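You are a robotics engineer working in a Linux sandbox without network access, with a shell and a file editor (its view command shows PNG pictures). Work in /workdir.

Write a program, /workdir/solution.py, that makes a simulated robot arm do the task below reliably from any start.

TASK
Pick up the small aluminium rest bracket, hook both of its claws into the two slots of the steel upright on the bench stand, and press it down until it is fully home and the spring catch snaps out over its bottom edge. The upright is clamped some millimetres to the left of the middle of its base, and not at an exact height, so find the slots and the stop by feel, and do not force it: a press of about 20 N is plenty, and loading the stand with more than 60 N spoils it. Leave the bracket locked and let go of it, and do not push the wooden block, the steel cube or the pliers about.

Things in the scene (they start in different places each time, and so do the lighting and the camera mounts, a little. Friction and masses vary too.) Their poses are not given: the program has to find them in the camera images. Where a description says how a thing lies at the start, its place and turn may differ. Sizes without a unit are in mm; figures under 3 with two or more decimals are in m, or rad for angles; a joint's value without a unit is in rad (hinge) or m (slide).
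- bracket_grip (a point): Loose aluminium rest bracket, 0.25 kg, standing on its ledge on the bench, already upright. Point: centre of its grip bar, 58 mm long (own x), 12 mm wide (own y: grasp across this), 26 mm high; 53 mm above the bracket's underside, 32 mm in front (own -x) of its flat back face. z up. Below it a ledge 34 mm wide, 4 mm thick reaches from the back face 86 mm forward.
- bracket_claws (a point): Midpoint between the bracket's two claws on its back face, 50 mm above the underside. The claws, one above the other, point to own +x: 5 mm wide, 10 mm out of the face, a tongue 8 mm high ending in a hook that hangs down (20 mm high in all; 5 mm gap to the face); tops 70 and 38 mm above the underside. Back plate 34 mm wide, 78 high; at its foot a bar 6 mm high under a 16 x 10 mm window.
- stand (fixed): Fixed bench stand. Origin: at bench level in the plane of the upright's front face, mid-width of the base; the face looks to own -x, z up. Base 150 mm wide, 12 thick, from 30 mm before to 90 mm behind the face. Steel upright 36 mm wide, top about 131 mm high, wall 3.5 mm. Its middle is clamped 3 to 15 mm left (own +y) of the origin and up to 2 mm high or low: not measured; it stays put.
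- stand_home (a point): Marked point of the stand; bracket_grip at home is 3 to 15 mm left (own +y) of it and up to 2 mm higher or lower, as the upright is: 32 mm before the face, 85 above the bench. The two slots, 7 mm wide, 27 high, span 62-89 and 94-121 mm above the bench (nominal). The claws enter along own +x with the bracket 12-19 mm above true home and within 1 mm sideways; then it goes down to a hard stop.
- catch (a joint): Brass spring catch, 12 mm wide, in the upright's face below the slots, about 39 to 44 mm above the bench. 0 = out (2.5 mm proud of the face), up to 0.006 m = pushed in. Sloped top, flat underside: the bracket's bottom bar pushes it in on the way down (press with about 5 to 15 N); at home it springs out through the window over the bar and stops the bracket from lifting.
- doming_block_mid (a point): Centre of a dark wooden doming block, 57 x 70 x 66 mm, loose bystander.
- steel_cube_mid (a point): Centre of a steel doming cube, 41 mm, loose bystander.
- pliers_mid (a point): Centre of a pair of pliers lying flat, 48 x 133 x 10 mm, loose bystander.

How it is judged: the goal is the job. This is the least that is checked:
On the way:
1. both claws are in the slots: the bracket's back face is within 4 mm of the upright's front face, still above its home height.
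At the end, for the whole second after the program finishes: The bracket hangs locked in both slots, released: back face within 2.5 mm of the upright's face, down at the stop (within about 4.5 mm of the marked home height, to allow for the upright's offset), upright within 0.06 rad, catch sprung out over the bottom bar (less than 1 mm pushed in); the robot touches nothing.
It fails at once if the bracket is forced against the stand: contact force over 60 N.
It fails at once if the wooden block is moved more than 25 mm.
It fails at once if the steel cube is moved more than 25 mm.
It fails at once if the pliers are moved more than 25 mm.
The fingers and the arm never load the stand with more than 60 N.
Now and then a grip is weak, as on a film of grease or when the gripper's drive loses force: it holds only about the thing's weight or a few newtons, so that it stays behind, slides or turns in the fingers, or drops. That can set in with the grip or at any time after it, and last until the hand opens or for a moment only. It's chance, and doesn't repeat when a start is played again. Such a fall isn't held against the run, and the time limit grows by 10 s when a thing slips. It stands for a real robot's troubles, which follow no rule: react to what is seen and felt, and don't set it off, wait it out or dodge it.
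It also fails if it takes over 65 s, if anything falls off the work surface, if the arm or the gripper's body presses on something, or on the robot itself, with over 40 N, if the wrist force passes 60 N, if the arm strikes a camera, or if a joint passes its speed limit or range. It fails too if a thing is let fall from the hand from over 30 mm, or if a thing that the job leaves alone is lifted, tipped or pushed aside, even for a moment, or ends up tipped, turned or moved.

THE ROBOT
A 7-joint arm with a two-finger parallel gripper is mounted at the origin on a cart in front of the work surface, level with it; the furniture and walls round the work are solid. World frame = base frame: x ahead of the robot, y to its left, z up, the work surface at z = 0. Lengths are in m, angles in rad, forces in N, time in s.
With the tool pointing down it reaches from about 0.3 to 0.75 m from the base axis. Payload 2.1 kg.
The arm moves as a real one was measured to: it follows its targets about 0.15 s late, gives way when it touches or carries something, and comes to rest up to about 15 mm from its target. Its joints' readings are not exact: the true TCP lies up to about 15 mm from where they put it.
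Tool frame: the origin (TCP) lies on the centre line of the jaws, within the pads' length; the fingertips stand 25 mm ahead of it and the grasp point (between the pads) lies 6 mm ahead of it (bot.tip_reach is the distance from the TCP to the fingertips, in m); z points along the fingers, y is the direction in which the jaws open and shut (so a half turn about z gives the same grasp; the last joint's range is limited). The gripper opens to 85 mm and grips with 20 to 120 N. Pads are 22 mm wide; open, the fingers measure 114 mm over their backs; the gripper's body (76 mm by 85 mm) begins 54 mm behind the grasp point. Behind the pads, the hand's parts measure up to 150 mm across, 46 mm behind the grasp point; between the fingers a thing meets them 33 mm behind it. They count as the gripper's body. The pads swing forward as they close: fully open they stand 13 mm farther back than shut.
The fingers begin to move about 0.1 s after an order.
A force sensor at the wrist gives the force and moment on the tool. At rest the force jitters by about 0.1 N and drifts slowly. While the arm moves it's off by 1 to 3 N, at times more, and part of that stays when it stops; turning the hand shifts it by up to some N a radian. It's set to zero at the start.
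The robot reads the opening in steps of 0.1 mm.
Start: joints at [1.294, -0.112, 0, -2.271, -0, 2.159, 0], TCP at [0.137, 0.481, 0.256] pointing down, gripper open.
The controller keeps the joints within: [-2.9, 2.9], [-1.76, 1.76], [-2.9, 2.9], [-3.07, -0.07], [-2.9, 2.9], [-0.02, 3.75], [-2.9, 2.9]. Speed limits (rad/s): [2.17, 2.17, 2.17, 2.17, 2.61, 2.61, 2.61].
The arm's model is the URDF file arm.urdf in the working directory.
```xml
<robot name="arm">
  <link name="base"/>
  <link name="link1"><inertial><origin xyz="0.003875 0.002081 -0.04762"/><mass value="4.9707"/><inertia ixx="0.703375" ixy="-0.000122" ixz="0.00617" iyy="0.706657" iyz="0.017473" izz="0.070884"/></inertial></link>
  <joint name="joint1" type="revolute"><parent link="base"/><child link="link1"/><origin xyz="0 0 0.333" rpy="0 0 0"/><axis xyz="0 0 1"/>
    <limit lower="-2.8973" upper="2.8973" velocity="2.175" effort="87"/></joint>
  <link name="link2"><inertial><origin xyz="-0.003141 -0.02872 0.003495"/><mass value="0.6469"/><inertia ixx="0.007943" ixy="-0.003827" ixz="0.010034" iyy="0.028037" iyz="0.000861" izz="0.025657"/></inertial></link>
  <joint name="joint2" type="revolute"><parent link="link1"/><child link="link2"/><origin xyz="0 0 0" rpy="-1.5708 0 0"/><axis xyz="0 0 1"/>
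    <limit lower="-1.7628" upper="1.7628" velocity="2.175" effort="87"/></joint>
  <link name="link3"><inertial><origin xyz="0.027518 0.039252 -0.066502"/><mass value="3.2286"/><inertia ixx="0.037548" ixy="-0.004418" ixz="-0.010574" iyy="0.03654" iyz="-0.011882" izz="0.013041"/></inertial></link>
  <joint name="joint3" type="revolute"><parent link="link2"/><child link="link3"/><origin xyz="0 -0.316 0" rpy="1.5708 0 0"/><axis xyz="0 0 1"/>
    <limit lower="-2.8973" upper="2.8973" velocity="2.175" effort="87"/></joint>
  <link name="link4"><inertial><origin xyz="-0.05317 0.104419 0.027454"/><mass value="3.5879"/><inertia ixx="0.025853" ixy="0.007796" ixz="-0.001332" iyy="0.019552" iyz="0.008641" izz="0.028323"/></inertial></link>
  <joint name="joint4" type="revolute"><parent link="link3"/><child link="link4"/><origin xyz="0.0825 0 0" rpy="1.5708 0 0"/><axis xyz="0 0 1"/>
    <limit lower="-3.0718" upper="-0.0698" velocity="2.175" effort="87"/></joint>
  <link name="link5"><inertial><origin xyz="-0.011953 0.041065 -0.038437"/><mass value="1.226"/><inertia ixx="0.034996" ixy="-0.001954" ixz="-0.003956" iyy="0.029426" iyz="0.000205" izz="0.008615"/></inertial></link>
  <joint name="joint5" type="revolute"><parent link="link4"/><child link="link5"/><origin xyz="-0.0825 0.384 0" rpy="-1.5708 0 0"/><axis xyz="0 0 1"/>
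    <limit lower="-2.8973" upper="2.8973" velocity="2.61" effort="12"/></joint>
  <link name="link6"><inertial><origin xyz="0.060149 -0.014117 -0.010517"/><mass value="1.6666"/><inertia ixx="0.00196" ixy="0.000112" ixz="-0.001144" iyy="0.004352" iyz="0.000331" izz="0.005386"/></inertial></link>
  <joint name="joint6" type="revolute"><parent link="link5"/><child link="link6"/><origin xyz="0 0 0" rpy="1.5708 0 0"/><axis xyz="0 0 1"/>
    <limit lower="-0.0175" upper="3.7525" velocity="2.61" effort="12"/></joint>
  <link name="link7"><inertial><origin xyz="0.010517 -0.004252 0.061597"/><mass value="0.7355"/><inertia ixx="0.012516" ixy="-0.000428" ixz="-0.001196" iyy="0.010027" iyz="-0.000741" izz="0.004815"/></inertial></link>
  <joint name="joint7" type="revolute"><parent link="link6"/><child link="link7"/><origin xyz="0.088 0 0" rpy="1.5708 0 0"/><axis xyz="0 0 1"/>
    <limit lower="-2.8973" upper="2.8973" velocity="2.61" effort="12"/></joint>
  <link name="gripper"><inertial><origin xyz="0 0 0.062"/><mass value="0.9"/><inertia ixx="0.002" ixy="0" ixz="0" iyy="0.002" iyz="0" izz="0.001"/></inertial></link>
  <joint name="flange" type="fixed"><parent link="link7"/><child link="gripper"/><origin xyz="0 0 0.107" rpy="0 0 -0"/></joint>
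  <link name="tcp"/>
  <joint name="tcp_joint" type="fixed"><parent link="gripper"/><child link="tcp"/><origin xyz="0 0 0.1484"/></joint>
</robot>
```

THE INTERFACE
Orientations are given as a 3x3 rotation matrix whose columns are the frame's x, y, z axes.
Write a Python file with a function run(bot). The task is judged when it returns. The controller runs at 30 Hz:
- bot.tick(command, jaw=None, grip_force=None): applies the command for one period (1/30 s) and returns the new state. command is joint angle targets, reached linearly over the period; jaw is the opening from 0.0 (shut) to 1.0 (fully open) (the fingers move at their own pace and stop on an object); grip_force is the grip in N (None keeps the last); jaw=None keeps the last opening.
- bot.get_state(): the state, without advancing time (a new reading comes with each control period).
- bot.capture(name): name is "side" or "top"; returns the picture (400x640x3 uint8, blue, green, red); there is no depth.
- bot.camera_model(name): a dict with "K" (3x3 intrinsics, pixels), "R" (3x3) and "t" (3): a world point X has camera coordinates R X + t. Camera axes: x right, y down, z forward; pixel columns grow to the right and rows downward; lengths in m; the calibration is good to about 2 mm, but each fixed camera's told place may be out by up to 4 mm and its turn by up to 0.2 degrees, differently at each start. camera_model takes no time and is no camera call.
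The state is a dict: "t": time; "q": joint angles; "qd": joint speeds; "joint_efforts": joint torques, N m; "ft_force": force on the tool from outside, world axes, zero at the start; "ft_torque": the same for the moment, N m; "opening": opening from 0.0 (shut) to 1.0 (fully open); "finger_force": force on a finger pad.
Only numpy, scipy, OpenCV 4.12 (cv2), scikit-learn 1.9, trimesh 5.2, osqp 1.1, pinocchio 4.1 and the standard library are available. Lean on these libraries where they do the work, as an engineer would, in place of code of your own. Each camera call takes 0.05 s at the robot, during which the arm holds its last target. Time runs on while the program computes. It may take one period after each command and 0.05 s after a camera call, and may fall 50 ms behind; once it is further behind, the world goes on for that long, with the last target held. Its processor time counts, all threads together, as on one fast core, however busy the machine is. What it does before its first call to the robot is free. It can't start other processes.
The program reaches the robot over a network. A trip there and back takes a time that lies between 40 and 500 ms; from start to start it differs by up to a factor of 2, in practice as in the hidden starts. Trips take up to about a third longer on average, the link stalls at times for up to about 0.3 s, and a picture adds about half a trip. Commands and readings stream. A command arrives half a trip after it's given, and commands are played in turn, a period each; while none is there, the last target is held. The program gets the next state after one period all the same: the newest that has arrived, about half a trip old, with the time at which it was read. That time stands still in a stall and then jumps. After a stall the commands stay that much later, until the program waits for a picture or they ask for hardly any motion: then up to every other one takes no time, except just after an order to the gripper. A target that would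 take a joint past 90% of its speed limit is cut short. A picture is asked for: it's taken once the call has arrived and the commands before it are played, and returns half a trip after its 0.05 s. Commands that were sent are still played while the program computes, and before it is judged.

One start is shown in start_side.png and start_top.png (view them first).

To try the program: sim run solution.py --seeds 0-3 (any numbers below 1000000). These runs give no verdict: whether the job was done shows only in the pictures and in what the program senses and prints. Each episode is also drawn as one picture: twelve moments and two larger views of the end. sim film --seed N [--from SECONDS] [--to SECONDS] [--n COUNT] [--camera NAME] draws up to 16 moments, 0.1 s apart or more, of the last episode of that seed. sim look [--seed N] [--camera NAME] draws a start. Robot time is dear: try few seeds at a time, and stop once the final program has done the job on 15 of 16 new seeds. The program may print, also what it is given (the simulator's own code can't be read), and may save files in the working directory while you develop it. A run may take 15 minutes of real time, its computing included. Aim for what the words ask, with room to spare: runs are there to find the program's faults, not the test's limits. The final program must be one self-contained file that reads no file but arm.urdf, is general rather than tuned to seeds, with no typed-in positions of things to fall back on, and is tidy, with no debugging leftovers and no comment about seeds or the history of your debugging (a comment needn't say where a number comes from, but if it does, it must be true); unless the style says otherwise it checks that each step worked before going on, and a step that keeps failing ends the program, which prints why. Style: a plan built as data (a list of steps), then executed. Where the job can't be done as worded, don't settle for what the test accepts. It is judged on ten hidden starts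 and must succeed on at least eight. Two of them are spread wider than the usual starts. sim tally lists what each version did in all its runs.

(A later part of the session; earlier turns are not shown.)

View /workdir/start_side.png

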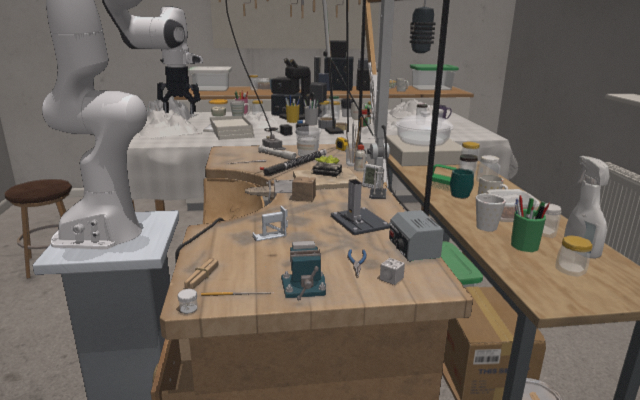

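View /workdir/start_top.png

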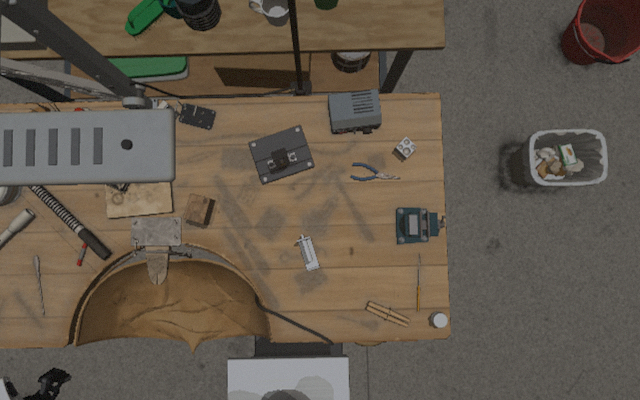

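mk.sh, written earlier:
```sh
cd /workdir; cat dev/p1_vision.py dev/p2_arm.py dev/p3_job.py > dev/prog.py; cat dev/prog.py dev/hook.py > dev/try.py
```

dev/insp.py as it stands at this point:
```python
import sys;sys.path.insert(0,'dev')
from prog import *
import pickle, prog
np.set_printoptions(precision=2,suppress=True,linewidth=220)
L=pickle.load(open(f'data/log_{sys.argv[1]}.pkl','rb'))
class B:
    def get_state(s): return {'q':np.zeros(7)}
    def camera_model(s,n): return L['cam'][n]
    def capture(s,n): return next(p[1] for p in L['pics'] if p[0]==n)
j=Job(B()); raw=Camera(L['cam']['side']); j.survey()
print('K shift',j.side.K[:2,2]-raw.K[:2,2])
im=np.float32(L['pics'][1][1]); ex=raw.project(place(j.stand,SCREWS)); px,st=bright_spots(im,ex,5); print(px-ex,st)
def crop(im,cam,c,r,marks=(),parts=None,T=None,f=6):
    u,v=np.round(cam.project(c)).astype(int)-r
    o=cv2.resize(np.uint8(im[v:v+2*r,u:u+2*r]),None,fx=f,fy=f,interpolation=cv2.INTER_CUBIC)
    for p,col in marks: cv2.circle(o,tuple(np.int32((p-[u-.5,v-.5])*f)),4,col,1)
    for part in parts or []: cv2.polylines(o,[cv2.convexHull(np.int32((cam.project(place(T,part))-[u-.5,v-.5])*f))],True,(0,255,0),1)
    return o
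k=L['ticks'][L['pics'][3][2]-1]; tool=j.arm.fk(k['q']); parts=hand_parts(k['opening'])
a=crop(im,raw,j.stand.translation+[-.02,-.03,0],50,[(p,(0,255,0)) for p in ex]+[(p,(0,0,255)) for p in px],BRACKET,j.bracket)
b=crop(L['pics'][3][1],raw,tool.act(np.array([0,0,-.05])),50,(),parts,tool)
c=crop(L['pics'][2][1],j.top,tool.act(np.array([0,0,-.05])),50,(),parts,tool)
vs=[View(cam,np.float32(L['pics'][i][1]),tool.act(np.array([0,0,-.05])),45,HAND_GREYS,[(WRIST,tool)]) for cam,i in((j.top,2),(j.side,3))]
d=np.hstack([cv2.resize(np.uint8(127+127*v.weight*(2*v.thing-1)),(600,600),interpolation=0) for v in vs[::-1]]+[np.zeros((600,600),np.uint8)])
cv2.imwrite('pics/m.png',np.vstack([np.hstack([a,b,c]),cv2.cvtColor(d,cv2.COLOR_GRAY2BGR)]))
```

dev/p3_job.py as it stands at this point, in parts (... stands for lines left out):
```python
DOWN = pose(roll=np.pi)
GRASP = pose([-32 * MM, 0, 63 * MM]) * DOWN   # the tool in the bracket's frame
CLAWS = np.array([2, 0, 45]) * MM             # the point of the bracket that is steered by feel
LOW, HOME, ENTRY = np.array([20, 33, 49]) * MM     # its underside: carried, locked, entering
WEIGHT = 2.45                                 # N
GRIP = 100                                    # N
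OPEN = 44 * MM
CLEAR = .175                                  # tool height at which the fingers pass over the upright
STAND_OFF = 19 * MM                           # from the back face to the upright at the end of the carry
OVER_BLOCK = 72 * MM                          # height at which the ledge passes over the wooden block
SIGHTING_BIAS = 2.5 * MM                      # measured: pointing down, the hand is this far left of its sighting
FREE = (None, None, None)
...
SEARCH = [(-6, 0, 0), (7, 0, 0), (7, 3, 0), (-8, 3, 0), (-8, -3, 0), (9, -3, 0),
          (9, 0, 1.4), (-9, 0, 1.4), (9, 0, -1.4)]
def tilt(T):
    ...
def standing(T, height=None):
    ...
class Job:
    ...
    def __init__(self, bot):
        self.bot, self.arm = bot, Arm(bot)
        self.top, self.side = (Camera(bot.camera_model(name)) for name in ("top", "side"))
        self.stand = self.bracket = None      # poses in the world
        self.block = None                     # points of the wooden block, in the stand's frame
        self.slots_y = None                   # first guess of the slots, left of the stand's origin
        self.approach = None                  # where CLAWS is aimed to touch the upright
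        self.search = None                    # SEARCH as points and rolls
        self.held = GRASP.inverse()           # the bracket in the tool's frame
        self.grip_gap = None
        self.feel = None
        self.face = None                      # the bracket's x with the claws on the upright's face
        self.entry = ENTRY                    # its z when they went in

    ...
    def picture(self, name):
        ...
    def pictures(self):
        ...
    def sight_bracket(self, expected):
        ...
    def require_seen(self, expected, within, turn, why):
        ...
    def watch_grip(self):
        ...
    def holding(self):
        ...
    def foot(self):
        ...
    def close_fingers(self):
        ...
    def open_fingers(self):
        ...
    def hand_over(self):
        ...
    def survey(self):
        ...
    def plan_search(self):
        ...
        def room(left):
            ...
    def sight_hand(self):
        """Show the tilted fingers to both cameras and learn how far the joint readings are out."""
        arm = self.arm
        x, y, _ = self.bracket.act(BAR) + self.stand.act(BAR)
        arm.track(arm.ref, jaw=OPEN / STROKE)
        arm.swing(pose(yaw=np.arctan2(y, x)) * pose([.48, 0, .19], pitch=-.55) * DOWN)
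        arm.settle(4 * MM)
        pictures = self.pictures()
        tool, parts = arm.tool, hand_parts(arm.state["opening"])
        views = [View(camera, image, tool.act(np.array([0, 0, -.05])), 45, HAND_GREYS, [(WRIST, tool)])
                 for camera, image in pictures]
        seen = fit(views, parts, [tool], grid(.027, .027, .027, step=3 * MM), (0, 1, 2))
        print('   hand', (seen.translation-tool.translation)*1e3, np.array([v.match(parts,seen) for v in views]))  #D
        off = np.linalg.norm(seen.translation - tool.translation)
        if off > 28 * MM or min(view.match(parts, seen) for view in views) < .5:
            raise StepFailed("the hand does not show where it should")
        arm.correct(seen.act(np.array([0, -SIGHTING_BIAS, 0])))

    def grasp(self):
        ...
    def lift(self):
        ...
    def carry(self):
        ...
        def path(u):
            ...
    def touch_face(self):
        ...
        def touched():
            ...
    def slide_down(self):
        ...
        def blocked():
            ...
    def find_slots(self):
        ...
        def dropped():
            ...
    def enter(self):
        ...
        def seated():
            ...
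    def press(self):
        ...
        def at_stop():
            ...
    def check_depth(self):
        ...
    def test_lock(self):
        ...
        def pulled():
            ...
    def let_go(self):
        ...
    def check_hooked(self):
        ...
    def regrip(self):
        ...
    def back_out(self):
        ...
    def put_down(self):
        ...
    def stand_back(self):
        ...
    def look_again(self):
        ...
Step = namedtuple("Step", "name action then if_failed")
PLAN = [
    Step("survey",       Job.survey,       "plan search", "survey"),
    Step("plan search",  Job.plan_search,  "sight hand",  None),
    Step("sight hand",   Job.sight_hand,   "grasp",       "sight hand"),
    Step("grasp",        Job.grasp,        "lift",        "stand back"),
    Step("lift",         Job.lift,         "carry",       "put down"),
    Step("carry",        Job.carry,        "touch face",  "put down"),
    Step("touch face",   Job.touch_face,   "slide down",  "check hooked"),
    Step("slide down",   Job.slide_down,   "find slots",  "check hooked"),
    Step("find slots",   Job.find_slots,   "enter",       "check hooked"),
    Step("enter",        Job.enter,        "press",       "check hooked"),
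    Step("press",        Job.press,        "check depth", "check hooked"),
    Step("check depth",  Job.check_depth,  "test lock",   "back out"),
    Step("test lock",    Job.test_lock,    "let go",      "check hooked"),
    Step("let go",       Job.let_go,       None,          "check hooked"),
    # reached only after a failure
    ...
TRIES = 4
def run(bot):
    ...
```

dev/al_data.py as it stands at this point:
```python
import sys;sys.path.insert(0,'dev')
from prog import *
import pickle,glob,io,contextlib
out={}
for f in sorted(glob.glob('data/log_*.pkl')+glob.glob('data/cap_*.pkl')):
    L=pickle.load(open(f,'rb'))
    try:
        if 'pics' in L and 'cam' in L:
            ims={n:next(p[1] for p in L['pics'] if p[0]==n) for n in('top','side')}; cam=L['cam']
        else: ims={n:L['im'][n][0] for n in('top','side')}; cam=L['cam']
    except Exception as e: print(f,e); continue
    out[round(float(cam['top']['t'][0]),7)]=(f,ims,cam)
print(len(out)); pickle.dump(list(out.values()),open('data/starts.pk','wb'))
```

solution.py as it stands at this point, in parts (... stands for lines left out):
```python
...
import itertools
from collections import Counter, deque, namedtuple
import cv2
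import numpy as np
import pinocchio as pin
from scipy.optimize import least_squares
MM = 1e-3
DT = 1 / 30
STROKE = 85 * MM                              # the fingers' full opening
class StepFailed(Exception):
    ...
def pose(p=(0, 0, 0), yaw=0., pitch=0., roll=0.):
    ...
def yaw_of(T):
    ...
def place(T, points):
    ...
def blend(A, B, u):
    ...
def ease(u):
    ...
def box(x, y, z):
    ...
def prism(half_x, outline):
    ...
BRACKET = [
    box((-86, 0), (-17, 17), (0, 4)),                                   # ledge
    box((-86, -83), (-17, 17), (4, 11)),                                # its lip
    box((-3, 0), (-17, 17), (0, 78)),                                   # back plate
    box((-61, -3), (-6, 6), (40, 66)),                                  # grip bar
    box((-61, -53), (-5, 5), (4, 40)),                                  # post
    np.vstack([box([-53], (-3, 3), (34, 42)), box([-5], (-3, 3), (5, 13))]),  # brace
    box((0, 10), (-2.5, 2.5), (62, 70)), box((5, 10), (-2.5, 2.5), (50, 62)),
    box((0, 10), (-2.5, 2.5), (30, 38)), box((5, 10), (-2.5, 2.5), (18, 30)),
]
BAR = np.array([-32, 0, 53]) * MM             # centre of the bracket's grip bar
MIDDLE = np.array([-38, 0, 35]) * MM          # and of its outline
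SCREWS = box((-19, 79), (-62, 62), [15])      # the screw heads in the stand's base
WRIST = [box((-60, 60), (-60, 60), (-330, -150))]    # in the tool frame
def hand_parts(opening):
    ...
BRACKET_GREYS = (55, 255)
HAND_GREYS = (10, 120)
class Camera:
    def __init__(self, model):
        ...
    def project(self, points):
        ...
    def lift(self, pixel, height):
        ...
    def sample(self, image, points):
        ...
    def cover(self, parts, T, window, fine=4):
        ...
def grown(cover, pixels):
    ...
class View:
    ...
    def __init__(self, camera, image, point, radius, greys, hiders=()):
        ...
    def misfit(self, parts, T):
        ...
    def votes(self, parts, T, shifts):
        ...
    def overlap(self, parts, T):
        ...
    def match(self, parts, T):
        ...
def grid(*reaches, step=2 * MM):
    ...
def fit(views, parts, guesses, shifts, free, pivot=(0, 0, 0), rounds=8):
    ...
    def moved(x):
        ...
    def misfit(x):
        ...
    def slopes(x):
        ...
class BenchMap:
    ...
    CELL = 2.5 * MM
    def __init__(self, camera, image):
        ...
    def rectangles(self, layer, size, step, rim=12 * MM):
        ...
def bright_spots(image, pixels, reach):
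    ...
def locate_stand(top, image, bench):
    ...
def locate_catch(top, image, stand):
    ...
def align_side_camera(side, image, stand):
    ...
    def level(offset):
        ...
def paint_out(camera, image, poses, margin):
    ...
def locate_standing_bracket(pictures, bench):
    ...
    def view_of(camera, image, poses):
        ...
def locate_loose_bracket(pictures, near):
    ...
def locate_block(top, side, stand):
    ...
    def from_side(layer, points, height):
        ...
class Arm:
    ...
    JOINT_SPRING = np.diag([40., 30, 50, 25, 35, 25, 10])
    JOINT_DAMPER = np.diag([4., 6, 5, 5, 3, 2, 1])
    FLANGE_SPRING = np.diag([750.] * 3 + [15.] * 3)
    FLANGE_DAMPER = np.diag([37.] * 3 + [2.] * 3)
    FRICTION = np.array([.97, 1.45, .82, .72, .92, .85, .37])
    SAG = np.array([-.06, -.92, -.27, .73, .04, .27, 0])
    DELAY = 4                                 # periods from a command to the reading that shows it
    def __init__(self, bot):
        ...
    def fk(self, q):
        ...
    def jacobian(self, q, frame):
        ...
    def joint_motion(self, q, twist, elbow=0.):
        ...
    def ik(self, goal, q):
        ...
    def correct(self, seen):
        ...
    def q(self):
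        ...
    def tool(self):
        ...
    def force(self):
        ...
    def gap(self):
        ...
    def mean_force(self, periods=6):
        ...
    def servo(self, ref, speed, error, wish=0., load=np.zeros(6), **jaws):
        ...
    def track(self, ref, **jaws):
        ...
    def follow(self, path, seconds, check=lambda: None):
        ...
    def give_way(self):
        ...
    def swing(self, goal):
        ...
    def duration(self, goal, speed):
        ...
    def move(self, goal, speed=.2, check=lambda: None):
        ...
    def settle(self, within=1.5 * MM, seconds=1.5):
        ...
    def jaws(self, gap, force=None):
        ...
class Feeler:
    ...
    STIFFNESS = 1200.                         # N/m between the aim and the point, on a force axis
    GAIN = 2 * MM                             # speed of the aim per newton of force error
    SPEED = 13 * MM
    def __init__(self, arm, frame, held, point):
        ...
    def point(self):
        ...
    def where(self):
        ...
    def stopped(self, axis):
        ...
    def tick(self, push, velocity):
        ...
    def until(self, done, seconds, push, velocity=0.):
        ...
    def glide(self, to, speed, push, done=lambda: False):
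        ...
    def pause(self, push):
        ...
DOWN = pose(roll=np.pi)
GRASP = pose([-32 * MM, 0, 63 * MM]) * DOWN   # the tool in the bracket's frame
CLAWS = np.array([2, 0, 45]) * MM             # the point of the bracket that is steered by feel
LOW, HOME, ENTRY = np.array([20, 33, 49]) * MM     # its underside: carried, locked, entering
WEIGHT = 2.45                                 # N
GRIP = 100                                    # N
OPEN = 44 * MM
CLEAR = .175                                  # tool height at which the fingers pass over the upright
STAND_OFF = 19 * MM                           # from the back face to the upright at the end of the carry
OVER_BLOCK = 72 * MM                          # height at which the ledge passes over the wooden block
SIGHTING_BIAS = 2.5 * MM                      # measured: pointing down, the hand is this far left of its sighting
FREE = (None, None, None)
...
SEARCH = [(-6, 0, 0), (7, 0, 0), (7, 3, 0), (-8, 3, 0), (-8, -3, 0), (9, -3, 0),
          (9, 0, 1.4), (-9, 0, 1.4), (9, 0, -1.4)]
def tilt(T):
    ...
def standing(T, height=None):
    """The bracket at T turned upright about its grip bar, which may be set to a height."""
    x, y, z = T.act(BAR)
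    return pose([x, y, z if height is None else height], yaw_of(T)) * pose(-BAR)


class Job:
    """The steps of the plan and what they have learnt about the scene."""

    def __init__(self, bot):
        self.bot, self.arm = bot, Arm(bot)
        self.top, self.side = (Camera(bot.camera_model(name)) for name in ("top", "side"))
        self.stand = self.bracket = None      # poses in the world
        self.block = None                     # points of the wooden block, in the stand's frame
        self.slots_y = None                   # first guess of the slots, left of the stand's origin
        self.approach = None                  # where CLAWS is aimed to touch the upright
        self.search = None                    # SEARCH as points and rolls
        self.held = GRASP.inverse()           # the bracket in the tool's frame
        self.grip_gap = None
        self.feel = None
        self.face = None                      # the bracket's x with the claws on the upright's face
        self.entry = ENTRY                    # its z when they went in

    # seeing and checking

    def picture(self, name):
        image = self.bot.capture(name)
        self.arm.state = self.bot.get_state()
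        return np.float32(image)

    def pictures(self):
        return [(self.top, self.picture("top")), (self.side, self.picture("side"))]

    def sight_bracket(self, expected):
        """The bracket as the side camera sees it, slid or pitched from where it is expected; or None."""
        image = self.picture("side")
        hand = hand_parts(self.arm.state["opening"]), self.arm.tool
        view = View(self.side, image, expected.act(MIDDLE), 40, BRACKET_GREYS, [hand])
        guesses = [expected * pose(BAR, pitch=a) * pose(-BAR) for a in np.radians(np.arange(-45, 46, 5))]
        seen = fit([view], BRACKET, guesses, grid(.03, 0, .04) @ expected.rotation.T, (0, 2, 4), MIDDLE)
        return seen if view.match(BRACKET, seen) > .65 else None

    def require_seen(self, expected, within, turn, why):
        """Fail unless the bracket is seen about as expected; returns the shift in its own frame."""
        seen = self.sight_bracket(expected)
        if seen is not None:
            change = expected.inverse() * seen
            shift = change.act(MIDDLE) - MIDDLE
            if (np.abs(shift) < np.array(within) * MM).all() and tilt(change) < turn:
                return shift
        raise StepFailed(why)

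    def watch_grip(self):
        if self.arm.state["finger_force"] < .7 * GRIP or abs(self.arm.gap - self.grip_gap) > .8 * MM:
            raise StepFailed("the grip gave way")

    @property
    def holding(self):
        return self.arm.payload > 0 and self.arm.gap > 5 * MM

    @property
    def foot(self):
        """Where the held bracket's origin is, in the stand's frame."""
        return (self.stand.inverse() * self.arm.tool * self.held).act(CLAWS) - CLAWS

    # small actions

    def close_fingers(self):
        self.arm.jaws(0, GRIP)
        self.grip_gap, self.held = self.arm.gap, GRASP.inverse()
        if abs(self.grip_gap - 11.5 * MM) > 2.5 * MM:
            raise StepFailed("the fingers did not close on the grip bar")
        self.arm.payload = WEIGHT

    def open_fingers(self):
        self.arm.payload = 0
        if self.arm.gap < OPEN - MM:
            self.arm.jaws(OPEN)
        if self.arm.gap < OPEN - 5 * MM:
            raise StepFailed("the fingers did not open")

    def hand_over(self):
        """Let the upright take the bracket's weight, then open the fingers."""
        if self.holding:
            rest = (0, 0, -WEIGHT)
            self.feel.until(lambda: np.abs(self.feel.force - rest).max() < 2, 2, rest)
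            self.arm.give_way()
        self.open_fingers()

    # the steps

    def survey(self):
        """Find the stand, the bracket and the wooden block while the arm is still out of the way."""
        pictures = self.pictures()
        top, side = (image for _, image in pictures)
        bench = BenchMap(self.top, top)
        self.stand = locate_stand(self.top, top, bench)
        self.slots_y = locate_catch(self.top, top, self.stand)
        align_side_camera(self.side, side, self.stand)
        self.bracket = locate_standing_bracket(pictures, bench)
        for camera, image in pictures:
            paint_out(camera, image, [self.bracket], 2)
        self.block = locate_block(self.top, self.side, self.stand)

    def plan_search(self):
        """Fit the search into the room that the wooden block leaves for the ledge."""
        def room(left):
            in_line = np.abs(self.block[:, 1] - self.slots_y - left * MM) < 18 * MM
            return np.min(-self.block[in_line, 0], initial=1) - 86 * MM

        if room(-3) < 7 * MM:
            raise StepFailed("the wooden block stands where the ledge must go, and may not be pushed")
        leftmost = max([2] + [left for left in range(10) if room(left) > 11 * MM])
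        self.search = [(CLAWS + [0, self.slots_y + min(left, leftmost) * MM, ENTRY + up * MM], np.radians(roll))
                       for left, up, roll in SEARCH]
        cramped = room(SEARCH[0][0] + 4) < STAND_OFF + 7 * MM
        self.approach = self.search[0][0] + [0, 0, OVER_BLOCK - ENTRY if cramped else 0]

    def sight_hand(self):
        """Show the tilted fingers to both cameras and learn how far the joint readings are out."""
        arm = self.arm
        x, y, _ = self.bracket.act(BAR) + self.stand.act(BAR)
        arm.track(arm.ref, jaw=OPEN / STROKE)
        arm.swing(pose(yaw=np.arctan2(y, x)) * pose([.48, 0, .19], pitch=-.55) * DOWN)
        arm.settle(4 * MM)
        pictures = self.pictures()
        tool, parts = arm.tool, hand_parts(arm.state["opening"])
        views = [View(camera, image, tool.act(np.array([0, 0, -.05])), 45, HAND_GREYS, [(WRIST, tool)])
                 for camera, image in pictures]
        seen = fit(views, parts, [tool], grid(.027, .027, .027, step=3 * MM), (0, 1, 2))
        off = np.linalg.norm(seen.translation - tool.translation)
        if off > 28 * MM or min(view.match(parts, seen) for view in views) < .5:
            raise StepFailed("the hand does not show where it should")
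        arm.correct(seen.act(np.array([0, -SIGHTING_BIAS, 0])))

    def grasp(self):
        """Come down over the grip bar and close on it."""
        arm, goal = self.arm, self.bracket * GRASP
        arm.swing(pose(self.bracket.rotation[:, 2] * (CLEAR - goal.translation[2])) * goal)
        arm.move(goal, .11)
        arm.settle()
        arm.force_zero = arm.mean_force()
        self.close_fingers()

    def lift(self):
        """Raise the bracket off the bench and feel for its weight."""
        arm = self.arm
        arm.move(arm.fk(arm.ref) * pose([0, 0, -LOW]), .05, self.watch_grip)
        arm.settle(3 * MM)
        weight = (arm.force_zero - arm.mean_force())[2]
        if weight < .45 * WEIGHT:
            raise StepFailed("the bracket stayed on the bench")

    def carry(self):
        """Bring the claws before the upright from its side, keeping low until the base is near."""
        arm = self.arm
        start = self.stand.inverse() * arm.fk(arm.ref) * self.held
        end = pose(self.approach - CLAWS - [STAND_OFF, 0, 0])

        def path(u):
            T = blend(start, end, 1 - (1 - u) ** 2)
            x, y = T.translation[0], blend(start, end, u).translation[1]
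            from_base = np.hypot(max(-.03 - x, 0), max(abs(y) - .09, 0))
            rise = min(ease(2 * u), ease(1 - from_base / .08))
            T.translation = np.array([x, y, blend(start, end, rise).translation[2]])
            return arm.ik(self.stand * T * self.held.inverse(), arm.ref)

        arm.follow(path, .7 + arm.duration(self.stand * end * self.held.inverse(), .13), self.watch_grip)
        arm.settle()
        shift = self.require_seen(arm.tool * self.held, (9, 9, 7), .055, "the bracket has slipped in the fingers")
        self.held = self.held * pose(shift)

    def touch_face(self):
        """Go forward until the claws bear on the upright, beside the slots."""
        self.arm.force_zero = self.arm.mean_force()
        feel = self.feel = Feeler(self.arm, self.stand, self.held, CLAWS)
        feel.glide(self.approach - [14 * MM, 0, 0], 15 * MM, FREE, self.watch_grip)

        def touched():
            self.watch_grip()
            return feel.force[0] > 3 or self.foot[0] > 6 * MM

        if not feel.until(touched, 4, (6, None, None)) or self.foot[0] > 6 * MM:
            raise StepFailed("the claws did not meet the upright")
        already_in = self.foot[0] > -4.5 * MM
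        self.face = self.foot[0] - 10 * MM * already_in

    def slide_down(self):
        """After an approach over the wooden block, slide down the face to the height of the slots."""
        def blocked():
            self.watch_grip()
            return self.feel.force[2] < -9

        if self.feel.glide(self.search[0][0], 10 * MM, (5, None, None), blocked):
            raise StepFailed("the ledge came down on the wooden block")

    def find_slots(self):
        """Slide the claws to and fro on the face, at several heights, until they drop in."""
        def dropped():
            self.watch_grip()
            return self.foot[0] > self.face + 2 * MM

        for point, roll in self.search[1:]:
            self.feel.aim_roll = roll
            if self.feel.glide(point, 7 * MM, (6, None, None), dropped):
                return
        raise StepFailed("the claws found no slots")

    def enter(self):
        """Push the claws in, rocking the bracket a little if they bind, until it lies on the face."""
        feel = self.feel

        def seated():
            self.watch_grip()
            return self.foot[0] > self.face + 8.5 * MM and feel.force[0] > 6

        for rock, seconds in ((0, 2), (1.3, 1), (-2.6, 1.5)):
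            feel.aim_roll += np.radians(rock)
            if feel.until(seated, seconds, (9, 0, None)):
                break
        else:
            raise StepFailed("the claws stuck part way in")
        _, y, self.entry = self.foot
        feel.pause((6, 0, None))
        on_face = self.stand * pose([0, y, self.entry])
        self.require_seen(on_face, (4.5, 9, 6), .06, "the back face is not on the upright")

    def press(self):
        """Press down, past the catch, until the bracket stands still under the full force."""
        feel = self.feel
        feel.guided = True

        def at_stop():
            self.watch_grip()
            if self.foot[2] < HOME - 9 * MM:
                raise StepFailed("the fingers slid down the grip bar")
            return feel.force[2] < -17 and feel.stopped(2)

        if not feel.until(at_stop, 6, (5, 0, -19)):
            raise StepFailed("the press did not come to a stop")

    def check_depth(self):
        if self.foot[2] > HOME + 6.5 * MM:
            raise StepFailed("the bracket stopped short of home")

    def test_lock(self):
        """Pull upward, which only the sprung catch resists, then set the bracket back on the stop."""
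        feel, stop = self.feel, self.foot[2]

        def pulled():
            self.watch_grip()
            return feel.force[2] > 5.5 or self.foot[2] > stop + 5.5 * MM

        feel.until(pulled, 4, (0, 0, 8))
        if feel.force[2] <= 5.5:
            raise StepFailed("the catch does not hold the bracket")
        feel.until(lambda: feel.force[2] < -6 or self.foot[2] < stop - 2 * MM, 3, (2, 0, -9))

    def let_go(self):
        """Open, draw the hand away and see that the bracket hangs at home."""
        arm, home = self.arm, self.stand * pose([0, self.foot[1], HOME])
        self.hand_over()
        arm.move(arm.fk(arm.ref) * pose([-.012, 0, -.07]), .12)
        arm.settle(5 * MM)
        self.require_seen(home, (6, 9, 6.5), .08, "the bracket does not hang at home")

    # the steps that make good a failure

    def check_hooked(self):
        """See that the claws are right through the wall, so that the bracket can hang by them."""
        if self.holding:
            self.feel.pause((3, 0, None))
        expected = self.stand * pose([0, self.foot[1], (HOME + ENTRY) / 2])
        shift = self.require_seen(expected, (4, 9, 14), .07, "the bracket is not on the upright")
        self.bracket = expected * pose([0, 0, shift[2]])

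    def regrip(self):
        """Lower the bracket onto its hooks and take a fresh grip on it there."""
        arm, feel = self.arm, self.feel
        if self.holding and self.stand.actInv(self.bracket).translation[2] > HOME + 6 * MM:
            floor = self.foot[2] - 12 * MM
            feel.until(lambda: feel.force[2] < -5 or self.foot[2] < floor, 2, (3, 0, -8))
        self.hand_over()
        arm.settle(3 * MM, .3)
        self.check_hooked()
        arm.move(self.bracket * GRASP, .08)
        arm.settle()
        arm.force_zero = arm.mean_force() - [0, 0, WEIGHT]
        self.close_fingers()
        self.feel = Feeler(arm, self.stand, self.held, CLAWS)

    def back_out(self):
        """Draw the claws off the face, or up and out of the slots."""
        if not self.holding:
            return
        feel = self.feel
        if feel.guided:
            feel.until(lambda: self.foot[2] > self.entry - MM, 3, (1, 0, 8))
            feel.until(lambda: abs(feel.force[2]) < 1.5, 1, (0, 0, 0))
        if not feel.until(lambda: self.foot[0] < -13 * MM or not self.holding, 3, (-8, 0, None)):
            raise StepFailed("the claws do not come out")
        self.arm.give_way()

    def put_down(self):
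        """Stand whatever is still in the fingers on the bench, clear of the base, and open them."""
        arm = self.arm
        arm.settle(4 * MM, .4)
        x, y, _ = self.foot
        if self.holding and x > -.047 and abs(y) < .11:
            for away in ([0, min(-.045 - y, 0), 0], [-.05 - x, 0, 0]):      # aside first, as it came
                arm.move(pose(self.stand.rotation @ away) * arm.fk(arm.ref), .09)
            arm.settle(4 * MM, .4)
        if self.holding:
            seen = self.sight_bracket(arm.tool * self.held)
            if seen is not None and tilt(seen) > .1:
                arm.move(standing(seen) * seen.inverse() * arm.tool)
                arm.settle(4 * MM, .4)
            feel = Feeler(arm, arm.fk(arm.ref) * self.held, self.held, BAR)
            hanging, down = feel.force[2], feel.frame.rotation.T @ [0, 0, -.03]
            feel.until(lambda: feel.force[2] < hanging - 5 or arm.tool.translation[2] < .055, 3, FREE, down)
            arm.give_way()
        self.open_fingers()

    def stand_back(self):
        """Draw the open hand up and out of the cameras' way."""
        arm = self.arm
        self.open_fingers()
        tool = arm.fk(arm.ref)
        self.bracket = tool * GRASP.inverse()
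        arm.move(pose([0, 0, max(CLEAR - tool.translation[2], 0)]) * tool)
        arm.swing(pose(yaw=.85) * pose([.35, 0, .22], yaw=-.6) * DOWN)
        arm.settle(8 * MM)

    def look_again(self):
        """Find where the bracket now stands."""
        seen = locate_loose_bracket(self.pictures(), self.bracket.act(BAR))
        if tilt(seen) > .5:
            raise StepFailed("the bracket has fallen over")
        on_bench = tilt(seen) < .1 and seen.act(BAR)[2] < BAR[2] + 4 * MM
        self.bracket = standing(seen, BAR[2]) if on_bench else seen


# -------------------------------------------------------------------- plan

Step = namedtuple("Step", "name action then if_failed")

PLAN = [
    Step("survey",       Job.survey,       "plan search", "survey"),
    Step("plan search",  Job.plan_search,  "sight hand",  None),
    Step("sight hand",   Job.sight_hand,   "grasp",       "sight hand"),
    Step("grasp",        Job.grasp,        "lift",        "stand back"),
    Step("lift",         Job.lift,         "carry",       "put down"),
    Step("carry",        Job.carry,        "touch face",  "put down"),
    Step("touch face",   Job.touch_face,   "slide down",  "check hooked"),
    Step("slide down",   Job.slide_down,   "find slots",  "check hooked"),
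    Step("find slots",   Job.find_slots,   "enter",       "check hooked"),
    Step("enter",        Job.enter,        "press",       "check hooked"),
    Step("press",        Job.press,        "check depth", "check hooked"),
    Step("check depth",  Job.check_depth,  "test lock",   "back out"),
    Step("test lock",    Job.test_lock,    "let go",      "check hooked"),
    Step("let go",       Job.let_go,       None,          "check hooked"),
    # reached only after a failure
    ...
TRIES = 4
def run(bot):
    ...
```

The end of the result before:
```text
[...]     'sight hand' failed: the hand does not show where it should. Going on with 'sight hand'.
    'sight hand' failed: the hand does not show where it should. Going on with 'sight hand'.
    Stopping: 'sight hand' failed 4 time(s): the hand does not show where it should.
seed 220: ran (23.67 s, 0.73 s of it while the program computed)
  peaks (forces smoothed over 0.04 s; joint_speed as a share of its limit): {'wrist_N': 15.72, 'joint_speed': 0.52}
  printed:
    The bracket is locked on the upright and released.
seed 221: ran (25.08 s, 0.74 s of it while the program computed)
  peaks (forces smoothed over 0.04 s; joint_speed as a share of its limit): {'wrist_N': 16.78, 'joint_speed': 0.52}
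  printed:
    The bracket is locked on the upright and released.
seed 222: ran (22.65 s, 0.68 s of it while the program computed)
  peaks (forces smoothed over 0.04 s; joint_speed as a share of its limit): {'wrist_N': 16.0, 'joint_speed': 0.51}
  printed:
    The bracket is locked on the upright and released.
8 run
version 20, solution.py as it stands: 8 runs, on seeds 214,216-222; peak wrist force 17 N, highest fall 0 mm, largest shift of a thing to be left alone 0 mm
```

```bash
cd /workdir && python3 - <<'E'
s=open('/workdir/dev/try.py').read()
s=s.replace('''Job.sight_hand,   "grasp",       "sight hand"''','''Job.sight_hand,   None, None''')
open('/workdir/dev/short.py','w').write(s)
E
sim run dev/short.py --seeds 219 | tee o1.txt; sed -i 's/px,st=bright_spots(im,ex,5); print(px-ex,st)/px=j.side.project(place(j.stand,SCREWS))/' dev/insp.py; python3 dev/insp.py $(grep -o 'log_[0-9]*' o1.txt | cut -c5-)
```

View /workdir/pics/m.png

```text
seed 219: ran (5.52 s, 1.02 s of it while the program computed)
  peaks (forces smoothed over 0.04 s; joint_speed as a share of its limit): {'wrist_N': 1.28, 'joint_speed': 0.53}
  printed:
    -- 0.0 survey
       ends [0.86 0.56 0.8  0.41]
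       block 0.02 [-62.67  16.43   0.  ]
       stand [ 0.58 -0.05  0.  ] 20 bracket [ 0.53 -0.18  0.  ] -8 catch 4.5
    -- 1.3 plan search
    -- 1.3 sight hand
       hand [-5.61  0.48 -3.29] [0.49 0.89]
    Stopping: 'sight hand' failed 1 time(s): the hand does not show where it should.
    data/log_41910.pkl
seed 219 drawn, picture: /workdir/pics/film_92_219.png
1 run
   ends [0.86 0.56 0.8  0.41]
   block 0.02 [-62.67  16.43   0.  ]
   stand [ 0.58 -0.05  0.  ] 20 bracket [ 0.53 -0.18  0.  ] -8 catch 4.5
K shift [1.25 1.25]
```

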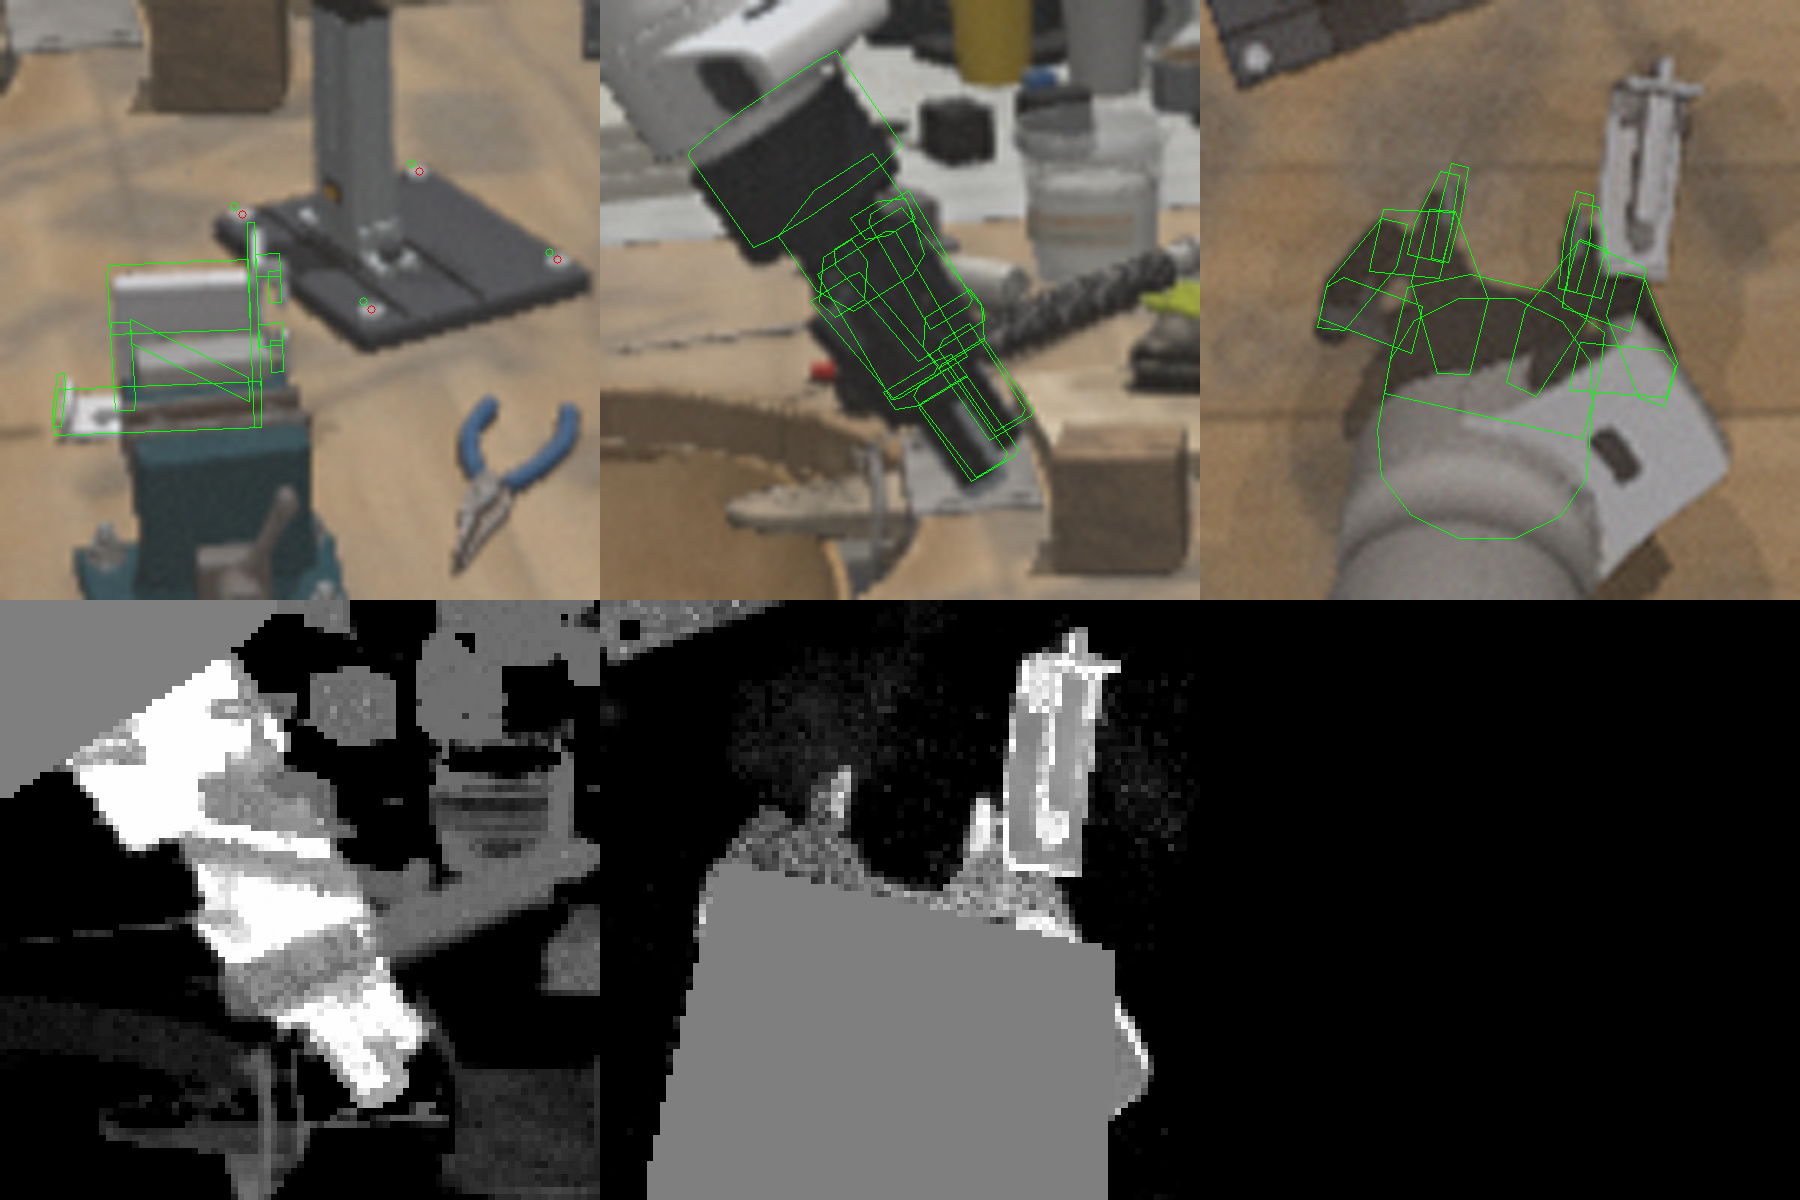

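```bash
cd /workdir && python3 - <<'E'
def sub(path, pairs):
    s=open(path).read()
    for a,b in pairs:
        assert s.count(a)==1,(path,a,s.count(a))
        s=s.replace(a,b)
    open(path,'w').write(s)
sub('dev/p3_job.py',[
('''        arm.swing(pose(yaw=np.arctan2(y, x)) * pose([.48''','''        arm.swing(pose(yaw=np.arctan2(y, x) + next(self.sighting_turns)) * pose([.48'''),
('''        views = [View(camera, image, tool.act(np.array([0, 0, -.05])), 45, HAND_GREYS, [(WRIST, tool)])
                 for camera, image in pictures]
''','''        hiders = [(WRIST, tool), (BRACKET, self.bracket)]
        views = [View(camera, image, tool.act(np.array([0, 0, -.05])), 45, HAND_GREYS, hiders)
                 for camera, image in pictures]
'''),
('for view in views) < .5:','for view in views) < .35:'),
('''        self.held = GRASP.inverse()           # the bracket in the tool's frame
''','''        self.sighting_turns = itertools.cycle((0, .12, -.12, .24))    # a new background for each try
        self.held = GRASP.inverse()           # the bracket in the tool's frame
'''),
])
E
sh dev/mk.sh; python3 dev/al_data.py
cat > dev/off.py <<'E'
import sys;sys.path.insert(0,'dev')
from prog import *
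import pickle,glob,io,contextlib
np.set_printoptions(precision=1,suppress=True,linewidth=220,floatmode='fixed',sign=' ')
for f,ims,cam in pickle.load(open('data/starts.pk','rb')):
    class B:
        def get_state(s): return {'q':np.zeros(7)}
        def camera_model(s,n): return cam[n]
        def capture(s,n): return ims[n]
    j=Job(B()); o=io.StringIO()
    with contextlib.redirect_stdout(o): j.survey()
    L=pickle.load(open(f,'rb'))
    if not('pics' in L and len(L['pics'])>3 and L['pics'][3][3]=='sight hand'): continue
    k=L['ticks'][L['pics'][3][2]-1]; tool=j.arm.fk(k['q']); parts=hand_parts(k['opening']); r=[]
    for hid in ([(WRIST,tool)],[(WRIST,tool),(BRACKET,j.bracket)]):
        vs=[View(c,np.float32(L['pics'][i][1]),tool.act(np.array([0,0,-.05])),45,HAND_GREYS,hid) for c,i in((j.top,2),(j.side,3))]
        seen=fit(vs,parts,[tool],grid(.027,.027,.027,step=3*MM),(0,1,2)); r.append((seen.translation-tool.translation)*1e3)
    wrong=max(vs[0].match(parts,pose(d)*seen) for d in([0,.025,0],[0,-.025,0],[.025,0,0]))
    h='%s hand %s chg %.1f m %.2f %.2f wrong %.2f |'%(f[9:-4],r[1],np.linalg.norm(r[1]-r[0]),*[v.match(parts,seen) for v in vs],wrong)
    for n,im,i,tag in L['pics']:
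        if n=='side' and tag in('carry','enter','let go'):
            k=L['ticks'][i-1]; j.arm.errors=k['err']; j.arm.state=k; tool=j.arm.tool; T=tool*pin.SE3(k['held']); j.held=pin.SE3(k['held'])
            if tag=='enter': T=j.stand*pose([0,j.foot[1],j.foot[2]])
            if tag=='let go': T=j.stand*pose([0,j.foot[1],HOME])
            j.picture=lambda n:np.float32(im); o=io.StringIO()
            with contextlib.redirect_stdout(o): s=j.sight_bracket(T)
            m=o.getvalue().split(' at ')[0].split()[-1]
            if s is None: h+=' %s NONE %s'%(tag[:3],m); continue
            c=T.inverse()*s; h+=' %s %s %.3f %s'%(tag[:3],((c.act(MIDDLE)-MIDDLE)*1e3)[::2],tilt(c),m)
    print(h)
E
python3 dev/off.py
```

```text
45
13061 hand [-0.1 -1.3 -4.8] chg 0.0 m 0.87 0.91 wrong 0.48 | car [-2.3  0.0] 0.010 0.9 ent [ 1.3  0.1] 0.013 0.89 let [ 0.5  0.6] 0.012 0.9
81551 hand [-6.3  2.7 -3.6] chg 0.0 m 0.86 0.91 wrong 0.38 | car [ 2.2  0.1] 0.008 0.9 ent [-0.2 -0.6] 0.008 0.87 let [-1.1 -2.3] 0.027 0.88
50924 hand [-10.5  -0.7  -2.5] chg 0.0 m 0.88 0.77 wrong 0.35 | car [-2.5  2.5] 0.006 0.94 ent [-1.1  0.3] 0.008 0.9 let [-1.4  1.2] 0.017 0.92
20353 hand [ 1.4  0.4 -4.2] chg 0.3 m 0.86 0.84 wrong 0.45 | car [-0.9  0.3] 0.018 0.88 ent [-0.7 -0.3] 0.003 0.85 let [-2.0  2.0] 0.002 0.88
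35062 hand [-3.6  2.1 -5.1] chg 0.0 m 0.89 0.92 wrong 0.43 | car [ 0.7 -0.5] 0.006 0.92 ent [ 0.8 -1.0] 0.012 0.9 let [-0.2 -4.3] 0.026 0.92
39956 hand [-5.9  3.4 -5.1] chg 0.0 m 0.89 0.92 wrong 0.40 | car [ 0.5 -0.4] 0.008 0.94 ent [ 1.1 -1.1] 0.006 0.89 let [ 0.3 -2.2] 0.011 0.92
40149 hand [-1.5 -0.5 -4.1] chg 0.0 m 0.83 0.91 wrong 0.46 | car [-1.0 -1.8] 0.012 0.91 car [ 0.6 -1.7] 0.006 0.91 ent [-0.0 -1.0] 0.012 0.91 let [-0.9 -1.0] 0.028 0.91
05002 hand [-5.6  2.2 -3.5] chg 0.5 m 0.76 0.93 wrong 0.33 | car [-0.1 -1.7] 0.005 0.87 let [-0.2 -3.7] 0.013 0.9
89600 hand [-0.9 -5.9 -5.1] chg 0.1 m 0.88 0.83 wrong 0.48 | car [-2.7 -1.7] 0.008 0.88 ent [-0.1 -0.6] 0.000 0.89 let [-1.8 -4.2] 0.041 0.92
29042 hand [-2.1 -5.8 -6.3] chg 0.0 m 0.92 0.91 wrong 0.52 | car [-2.3  1.1] 0.007 0.88 ent [-0.6  0.1] 0.013 0.85 let [-1.6 -0.2] 0.028 0.85
94938 hand [-6.1 -4.0 -3.6] chg 0.0 m 0.84 0.92 wrong 0.38 | car [-0.7  0.4] 0.006 0.84 ent [ 1.3 -1.0] 0.023 0.79 let [ 0.8 -2.4] 0.017 0.81
44863 hand [-1.4 -0.5 -6.0] chg 0.0 m 0.87 0.93 wrong 0.44 | car [-1.5 -1.0] 0.005 0.93 ent [ 0.5 -1.1] 0.017 0.91 let [-0.3 -0.1] 0.011 0.9
28155 hand [-7.7  0.6 -5.5] chg 1.9 m 0.89 0.84 wrong 0.36 | car [-3.2 -0.5] 0.002 0.87 ent [ 0.2 -0.9] 0.005 0.85 let [-0.6 -1.8] 0.031 0.89
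36645 hand [-4.9 -0.4 -4.8] chg 0.0 m 0.89 0.92 wrong 0.41 | car [-2.8 -0.3] 0.001 0.84 ent [ 0.9 -0.5] 0.017 0.86 let [ 0.3 -2.1] 0.019 0.88
38385 hand [-3.3 -2.7 -4.7] chg 0.0 m 0.78 0.93 wrong 0.40 | car [-4.3  1.4] 0.019 0.93 ent [-0.5 -1.6] 0.022 0.92 let [-0.5 -1.0] 0.028 0.93
64502 hand [-1.9 -1.9 -5.7] chg 0.1 m 0.91 0.87 wrong 0.45 | car [-2.3 -1.5] 0.007 0.83 ent [ 1.3 -1.5] 0.012 0.84 let [ 0.2 -0.6] 0.032 0.84
49639 hand [-4.9 -0.7 -1.9] chg 0.0 m 0.88 0.77 wrong 0.38 | car [-1.4  0.4] 0.000 0.88 ent [ 0.6 -1.0] 0.017 0.87 let [-0.4 -1.7] 0.033 0.88
66307 hand [-3.9  0.7 -2.2] chg 0.4 m 0.77 0.68 wrong 0.36 |
07367 hand [-5.2  0.5 -4.1] chg 0.0 m 0.89 0.84 wrong 0.48 | car NONE 0.46 car [-0.5  0.7] 0.016 0.83 ent [ 2.3 -0.5] 0.010 0.81 let [ 0.9 -4.3] 0.031 0.81
10333 hand [-4.0 -5.8 -6.1] chg 1.8 m 0.84 0.91 wrong 0.43 | car [ 0.6 -0.2] 0.007 0.96 ent [ 1.8 -0.1] 0.011 0.96 let [ 0.2 -3.7] 0.048 0.95
20955 hand [-2.9  3.5 -5.4] chg 3.1 m 0.80 0.90 wrong 0.49 | car [-4.6 -0.6] 0.008 0.93 ent [ 0.4 -1.3] 0.005 0.9 let [-0.4 -0.8] 0.030 0.92
28391 hand [-8.0  2.5 -5.2] chg 0.0 m 0.90 0.93 wrong 0.43 | car [-1.1 -0.9] 0.013 0.92 ent [ 1.2 -0.4] 0.003 0.89 let [-0.2 -2.2] 0.037 0.91
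34977 hand [-2.0  2.2 -3.6] chg 0.5 m 0.91 0.91 wrong 0.58 | car [-0.2 -0.3] 0.017 0.9 ent [ 1.1 -0.4] 0.023 0.86 let [ 0.0 -1.7] 0.037 0.88
35664 hand [-1.8 -3.8 -5.2] chg 0.0 m 0.89 0.91 wrong 0.45 | car [-1.3 -0.2] 0.001 0.92 ent [-2.5  0.2] 0.002 0.84 let [-1.6 -2.0] 0.037 0.85
40312 hand [-1.8 -2.6 -4.6] chg 0.0 m 0.88 0.93 wrong 0.45 | car [-1.4 -1.0] 0.004 0.85 ent [ 0.7 -0.8] 0.010 0.87 let [-0.1 -1.0] 0.015 0.9
41910 hand [-5.7  0.9 -3.3] chg 0.6 m 0.48 0.89 wrong 0.22 |
55421 hand [-2.5 -5.1 -4.0] chg 0.0 m 0.85 0.92 wrong 0.44 | car [-0.3  0.4] 0.006 0.93 ent [ 1.6 -0.7] 0.018 0.89 let [ 0.3 -0.8] 0.014 0.91
58073 hand [-2.1  3.2 -3.8] chg 0.0 m 0.81 0.93 wrong 0.40 | car [ 0.3 -0.3] 0.015 0.86 ent [ 1.3 -1.0] 0.019 0.83 let [ 0.1  0.1] 0.025 0.88
61448 hand [-4.5  2.6 -4.2] chg 0.5 m 0.88 0.91 wrong 0.34 | car [-0.6 -0.3] 0.007 0.95 ent [ 0.2 -0.7] 0.023 0.91 let [-0.5 -1.9] 0.030 0.94
70965 hand [-4.1 -2.4 -2.8] chg 1.5 m 0.87 0.79 wrong 0.51 | car [-0.2  0.1] 0.001 0.85 ent [ 2.1 -1.2] 0.016 0.84 let [ 0.9  0.4] 0.016 0.85
72196 hand [-9.0  2.2 -1.7] chg 0.6 m 0.86 0.79 wrong 0.33 | car [ 0.3  2.4] 0.009 0.85 ent [ 0.8 -0.7] 0.004 0.85 let [-0.0 -2.5] 0.040 0.87
72220 hand [-6.1 -3.2 -2.7] chg 0.0 m 0.73 0.78 wrong 0.36 |
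72363 hand [-7.6  4.3 -4.3] chg 0.6 m 0.89 0.92 wrong 0.41 | car [-1.0  1.0] 0.003 0.9 ent [ 0.5 -0.2] 0.005 0.89 let [-0.6 -0.7] 0.031 0.91
73941 hand [-4.3 -3.8 -8.1] chg 0.0 m 0.83 0.91 wrong 0.47 | car [-2.2  0.3] 0.011 0.93 ent [ 1.1 -0.9] 0.011 0.9 let [-0.3 -2.3] 0.036 0.92
74893 hand [-8.8  1.9 -3.0] chg 1.2 m 0.72 0.92 wrong 0.24 | car [-0.0  0.4] 0.013 0.85 ent [ 0.8 -0.6] 0.005 0.87 let [-0.2 -2.5] 0.037 0.88
76247 hand [-5.2  1.4 -5.4] chg 0.0 m 0.79 0.92 wrong 0.36 | car [ 0.4 -1.0] 0.004 0.9 ent [ 2.0 -0.7] 0.017 0.88 let [ 1.0 -3.8] 0.030 0.88
78233 hand [-5.5 -4.1 -5.6] chg 0.0 m 0.86 0.92 wrong 0.38 | car [-2.0 -1.3] 0.001 0.8 ent [ 1.0 -0.9] 0.003 0.79 let [ 0.3 -4.7] 0.018 0.81
82231 hand [-2.8 -1.3 -4.9] chg 1.2 m 0.86 0.92 wrong 0.35 | car [-1.2 -1.4] 0.013 0.9 ent [ 0.9 -1.2] 0.014 0.89 let [-0.1 -0.7] 0.024 0.89
90422 hand [-8.2 -1.6 -1.5] chg 0.3 m 0.76 0.85 wrong 0.29 | car [-1.3 -0.3] 0.005 0.89 ent [ 1.7 -0.7] 0.011 0.88 let [ 0.8 -2.7] 0.018 0.88
```

```bash
cd /workdir && python3 - <<'E'
p='dev/p3_job.py'; s=open(p).read()
s=s.replace("        hiders = [(WRIST, tool), (BRACKET, self.bracket)]\n","").replace("HAND_GREYS, hiders)","HAND_GREYS, [(WRIST, tool)])")
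open(p,'w').write(s)
E
sh dev/mk.sh && grep -v '#D$' dev/prog.py > solution.py && awk 'length>120' solution.py; sim run solution.py --seeds 219,230-236 | grep -v drawn; sim tally | tail -1
```

```text
seed 219: ran (22.41 s, 0.71 s of it while the program computed)
  peaks (forces smoothed over 0.04 s; joint_speed as a share of its limit): {'wrist_N': 15.97, 'joint_speed': 0.53}
  printed:
    The bracket is locked on the upright and released.
seed 230: ran (23.24 s, 0.58 s of it while the program computed)
  peaks (forces smoothed over 0.04 s; joint_speed as a share of its limit): {'wrist_N': 17.17, 'joint_speed': 0.5}
  printed:
    The bracket is locked on the upright and released.
seed 231: ran (23.07 s, 0.68 s of it while the program computed)
  peaks (forces smoothed over 0.04 s; joint_speed as a share of its limit): {'wrist_N': 16.48, 'joint_speed': 0.52}
  printed:
    The bracket is locked on the upright and released.
seed 232: ran (23.88 s, 0.72 s of it while the program computed)
  peaks (forces smoothed over 0.04 s; joint_speed as a share of its limit): {'wrist_N': 16.37, 'joint_speed': 0.52}
  printed:
    The bracket is locked on the upright and released.
seed 233: ran (25.35 s, 0.76 s of it while the program computed)
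  peaks (forces smoothed over 0.04 s; joint_speed as a share of its limit): {'wrist_N': 15.92, 'joint_speed': 0.51}
  printed:
    The bracket is locked on the upright and released.
seed 234: ran (34.9 s, 1.24 s of it while the program computed)
  peaks (forces smoothed over 0.04 s; joint_speed as a share of its limit): {'wrist_N': 24.85, 'joint_speed': 0.52}
  printed:
    'let go' failed: the bracket does not hang at home. Going on with 'check hooked'.
    'check hooked' failed: the bracket is not on the upright. Going on with 'back out'.
    'lift' failed: the hand ran into something. Going on with 'put down'.
    'put down' failed: the hand ran into something. Going on with 'put down'.
    'put down' failed: the hand ran into something. Going on with 'put down'.
    'put down' failed: the hand ran into something. Going on with 'put down'.
    Stopping: 'put down' failed 4 time(s): the hand ran into something.
seed 235: ran (24.4 s, 0.82 s of it while the program computed)
  peaks (forces smoothed over 0.04 s; joint_speed as a share of its limit): {'wrist_N': 15.79, 'joint_speed': 0.52}
  printed:
    The bracket is locked on the upright and released.
seed 236: ran (24.74 s, 0.78 s of it while the program computed)
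  peaks (forces smoothed over 0.04 s; joint_speed as a share of its limit): {'wrist_N': 17.43, 'joint_speed': 0.52}
  printed:
    The bracket is locked on the upright and released.
8 run
version 22, solution.py as it stands: 8 runs, on seeds 219,230-236; peak wrist force 25 N, highest fall 0 mm, largest shift of a thing to be left alone 5 mm
```

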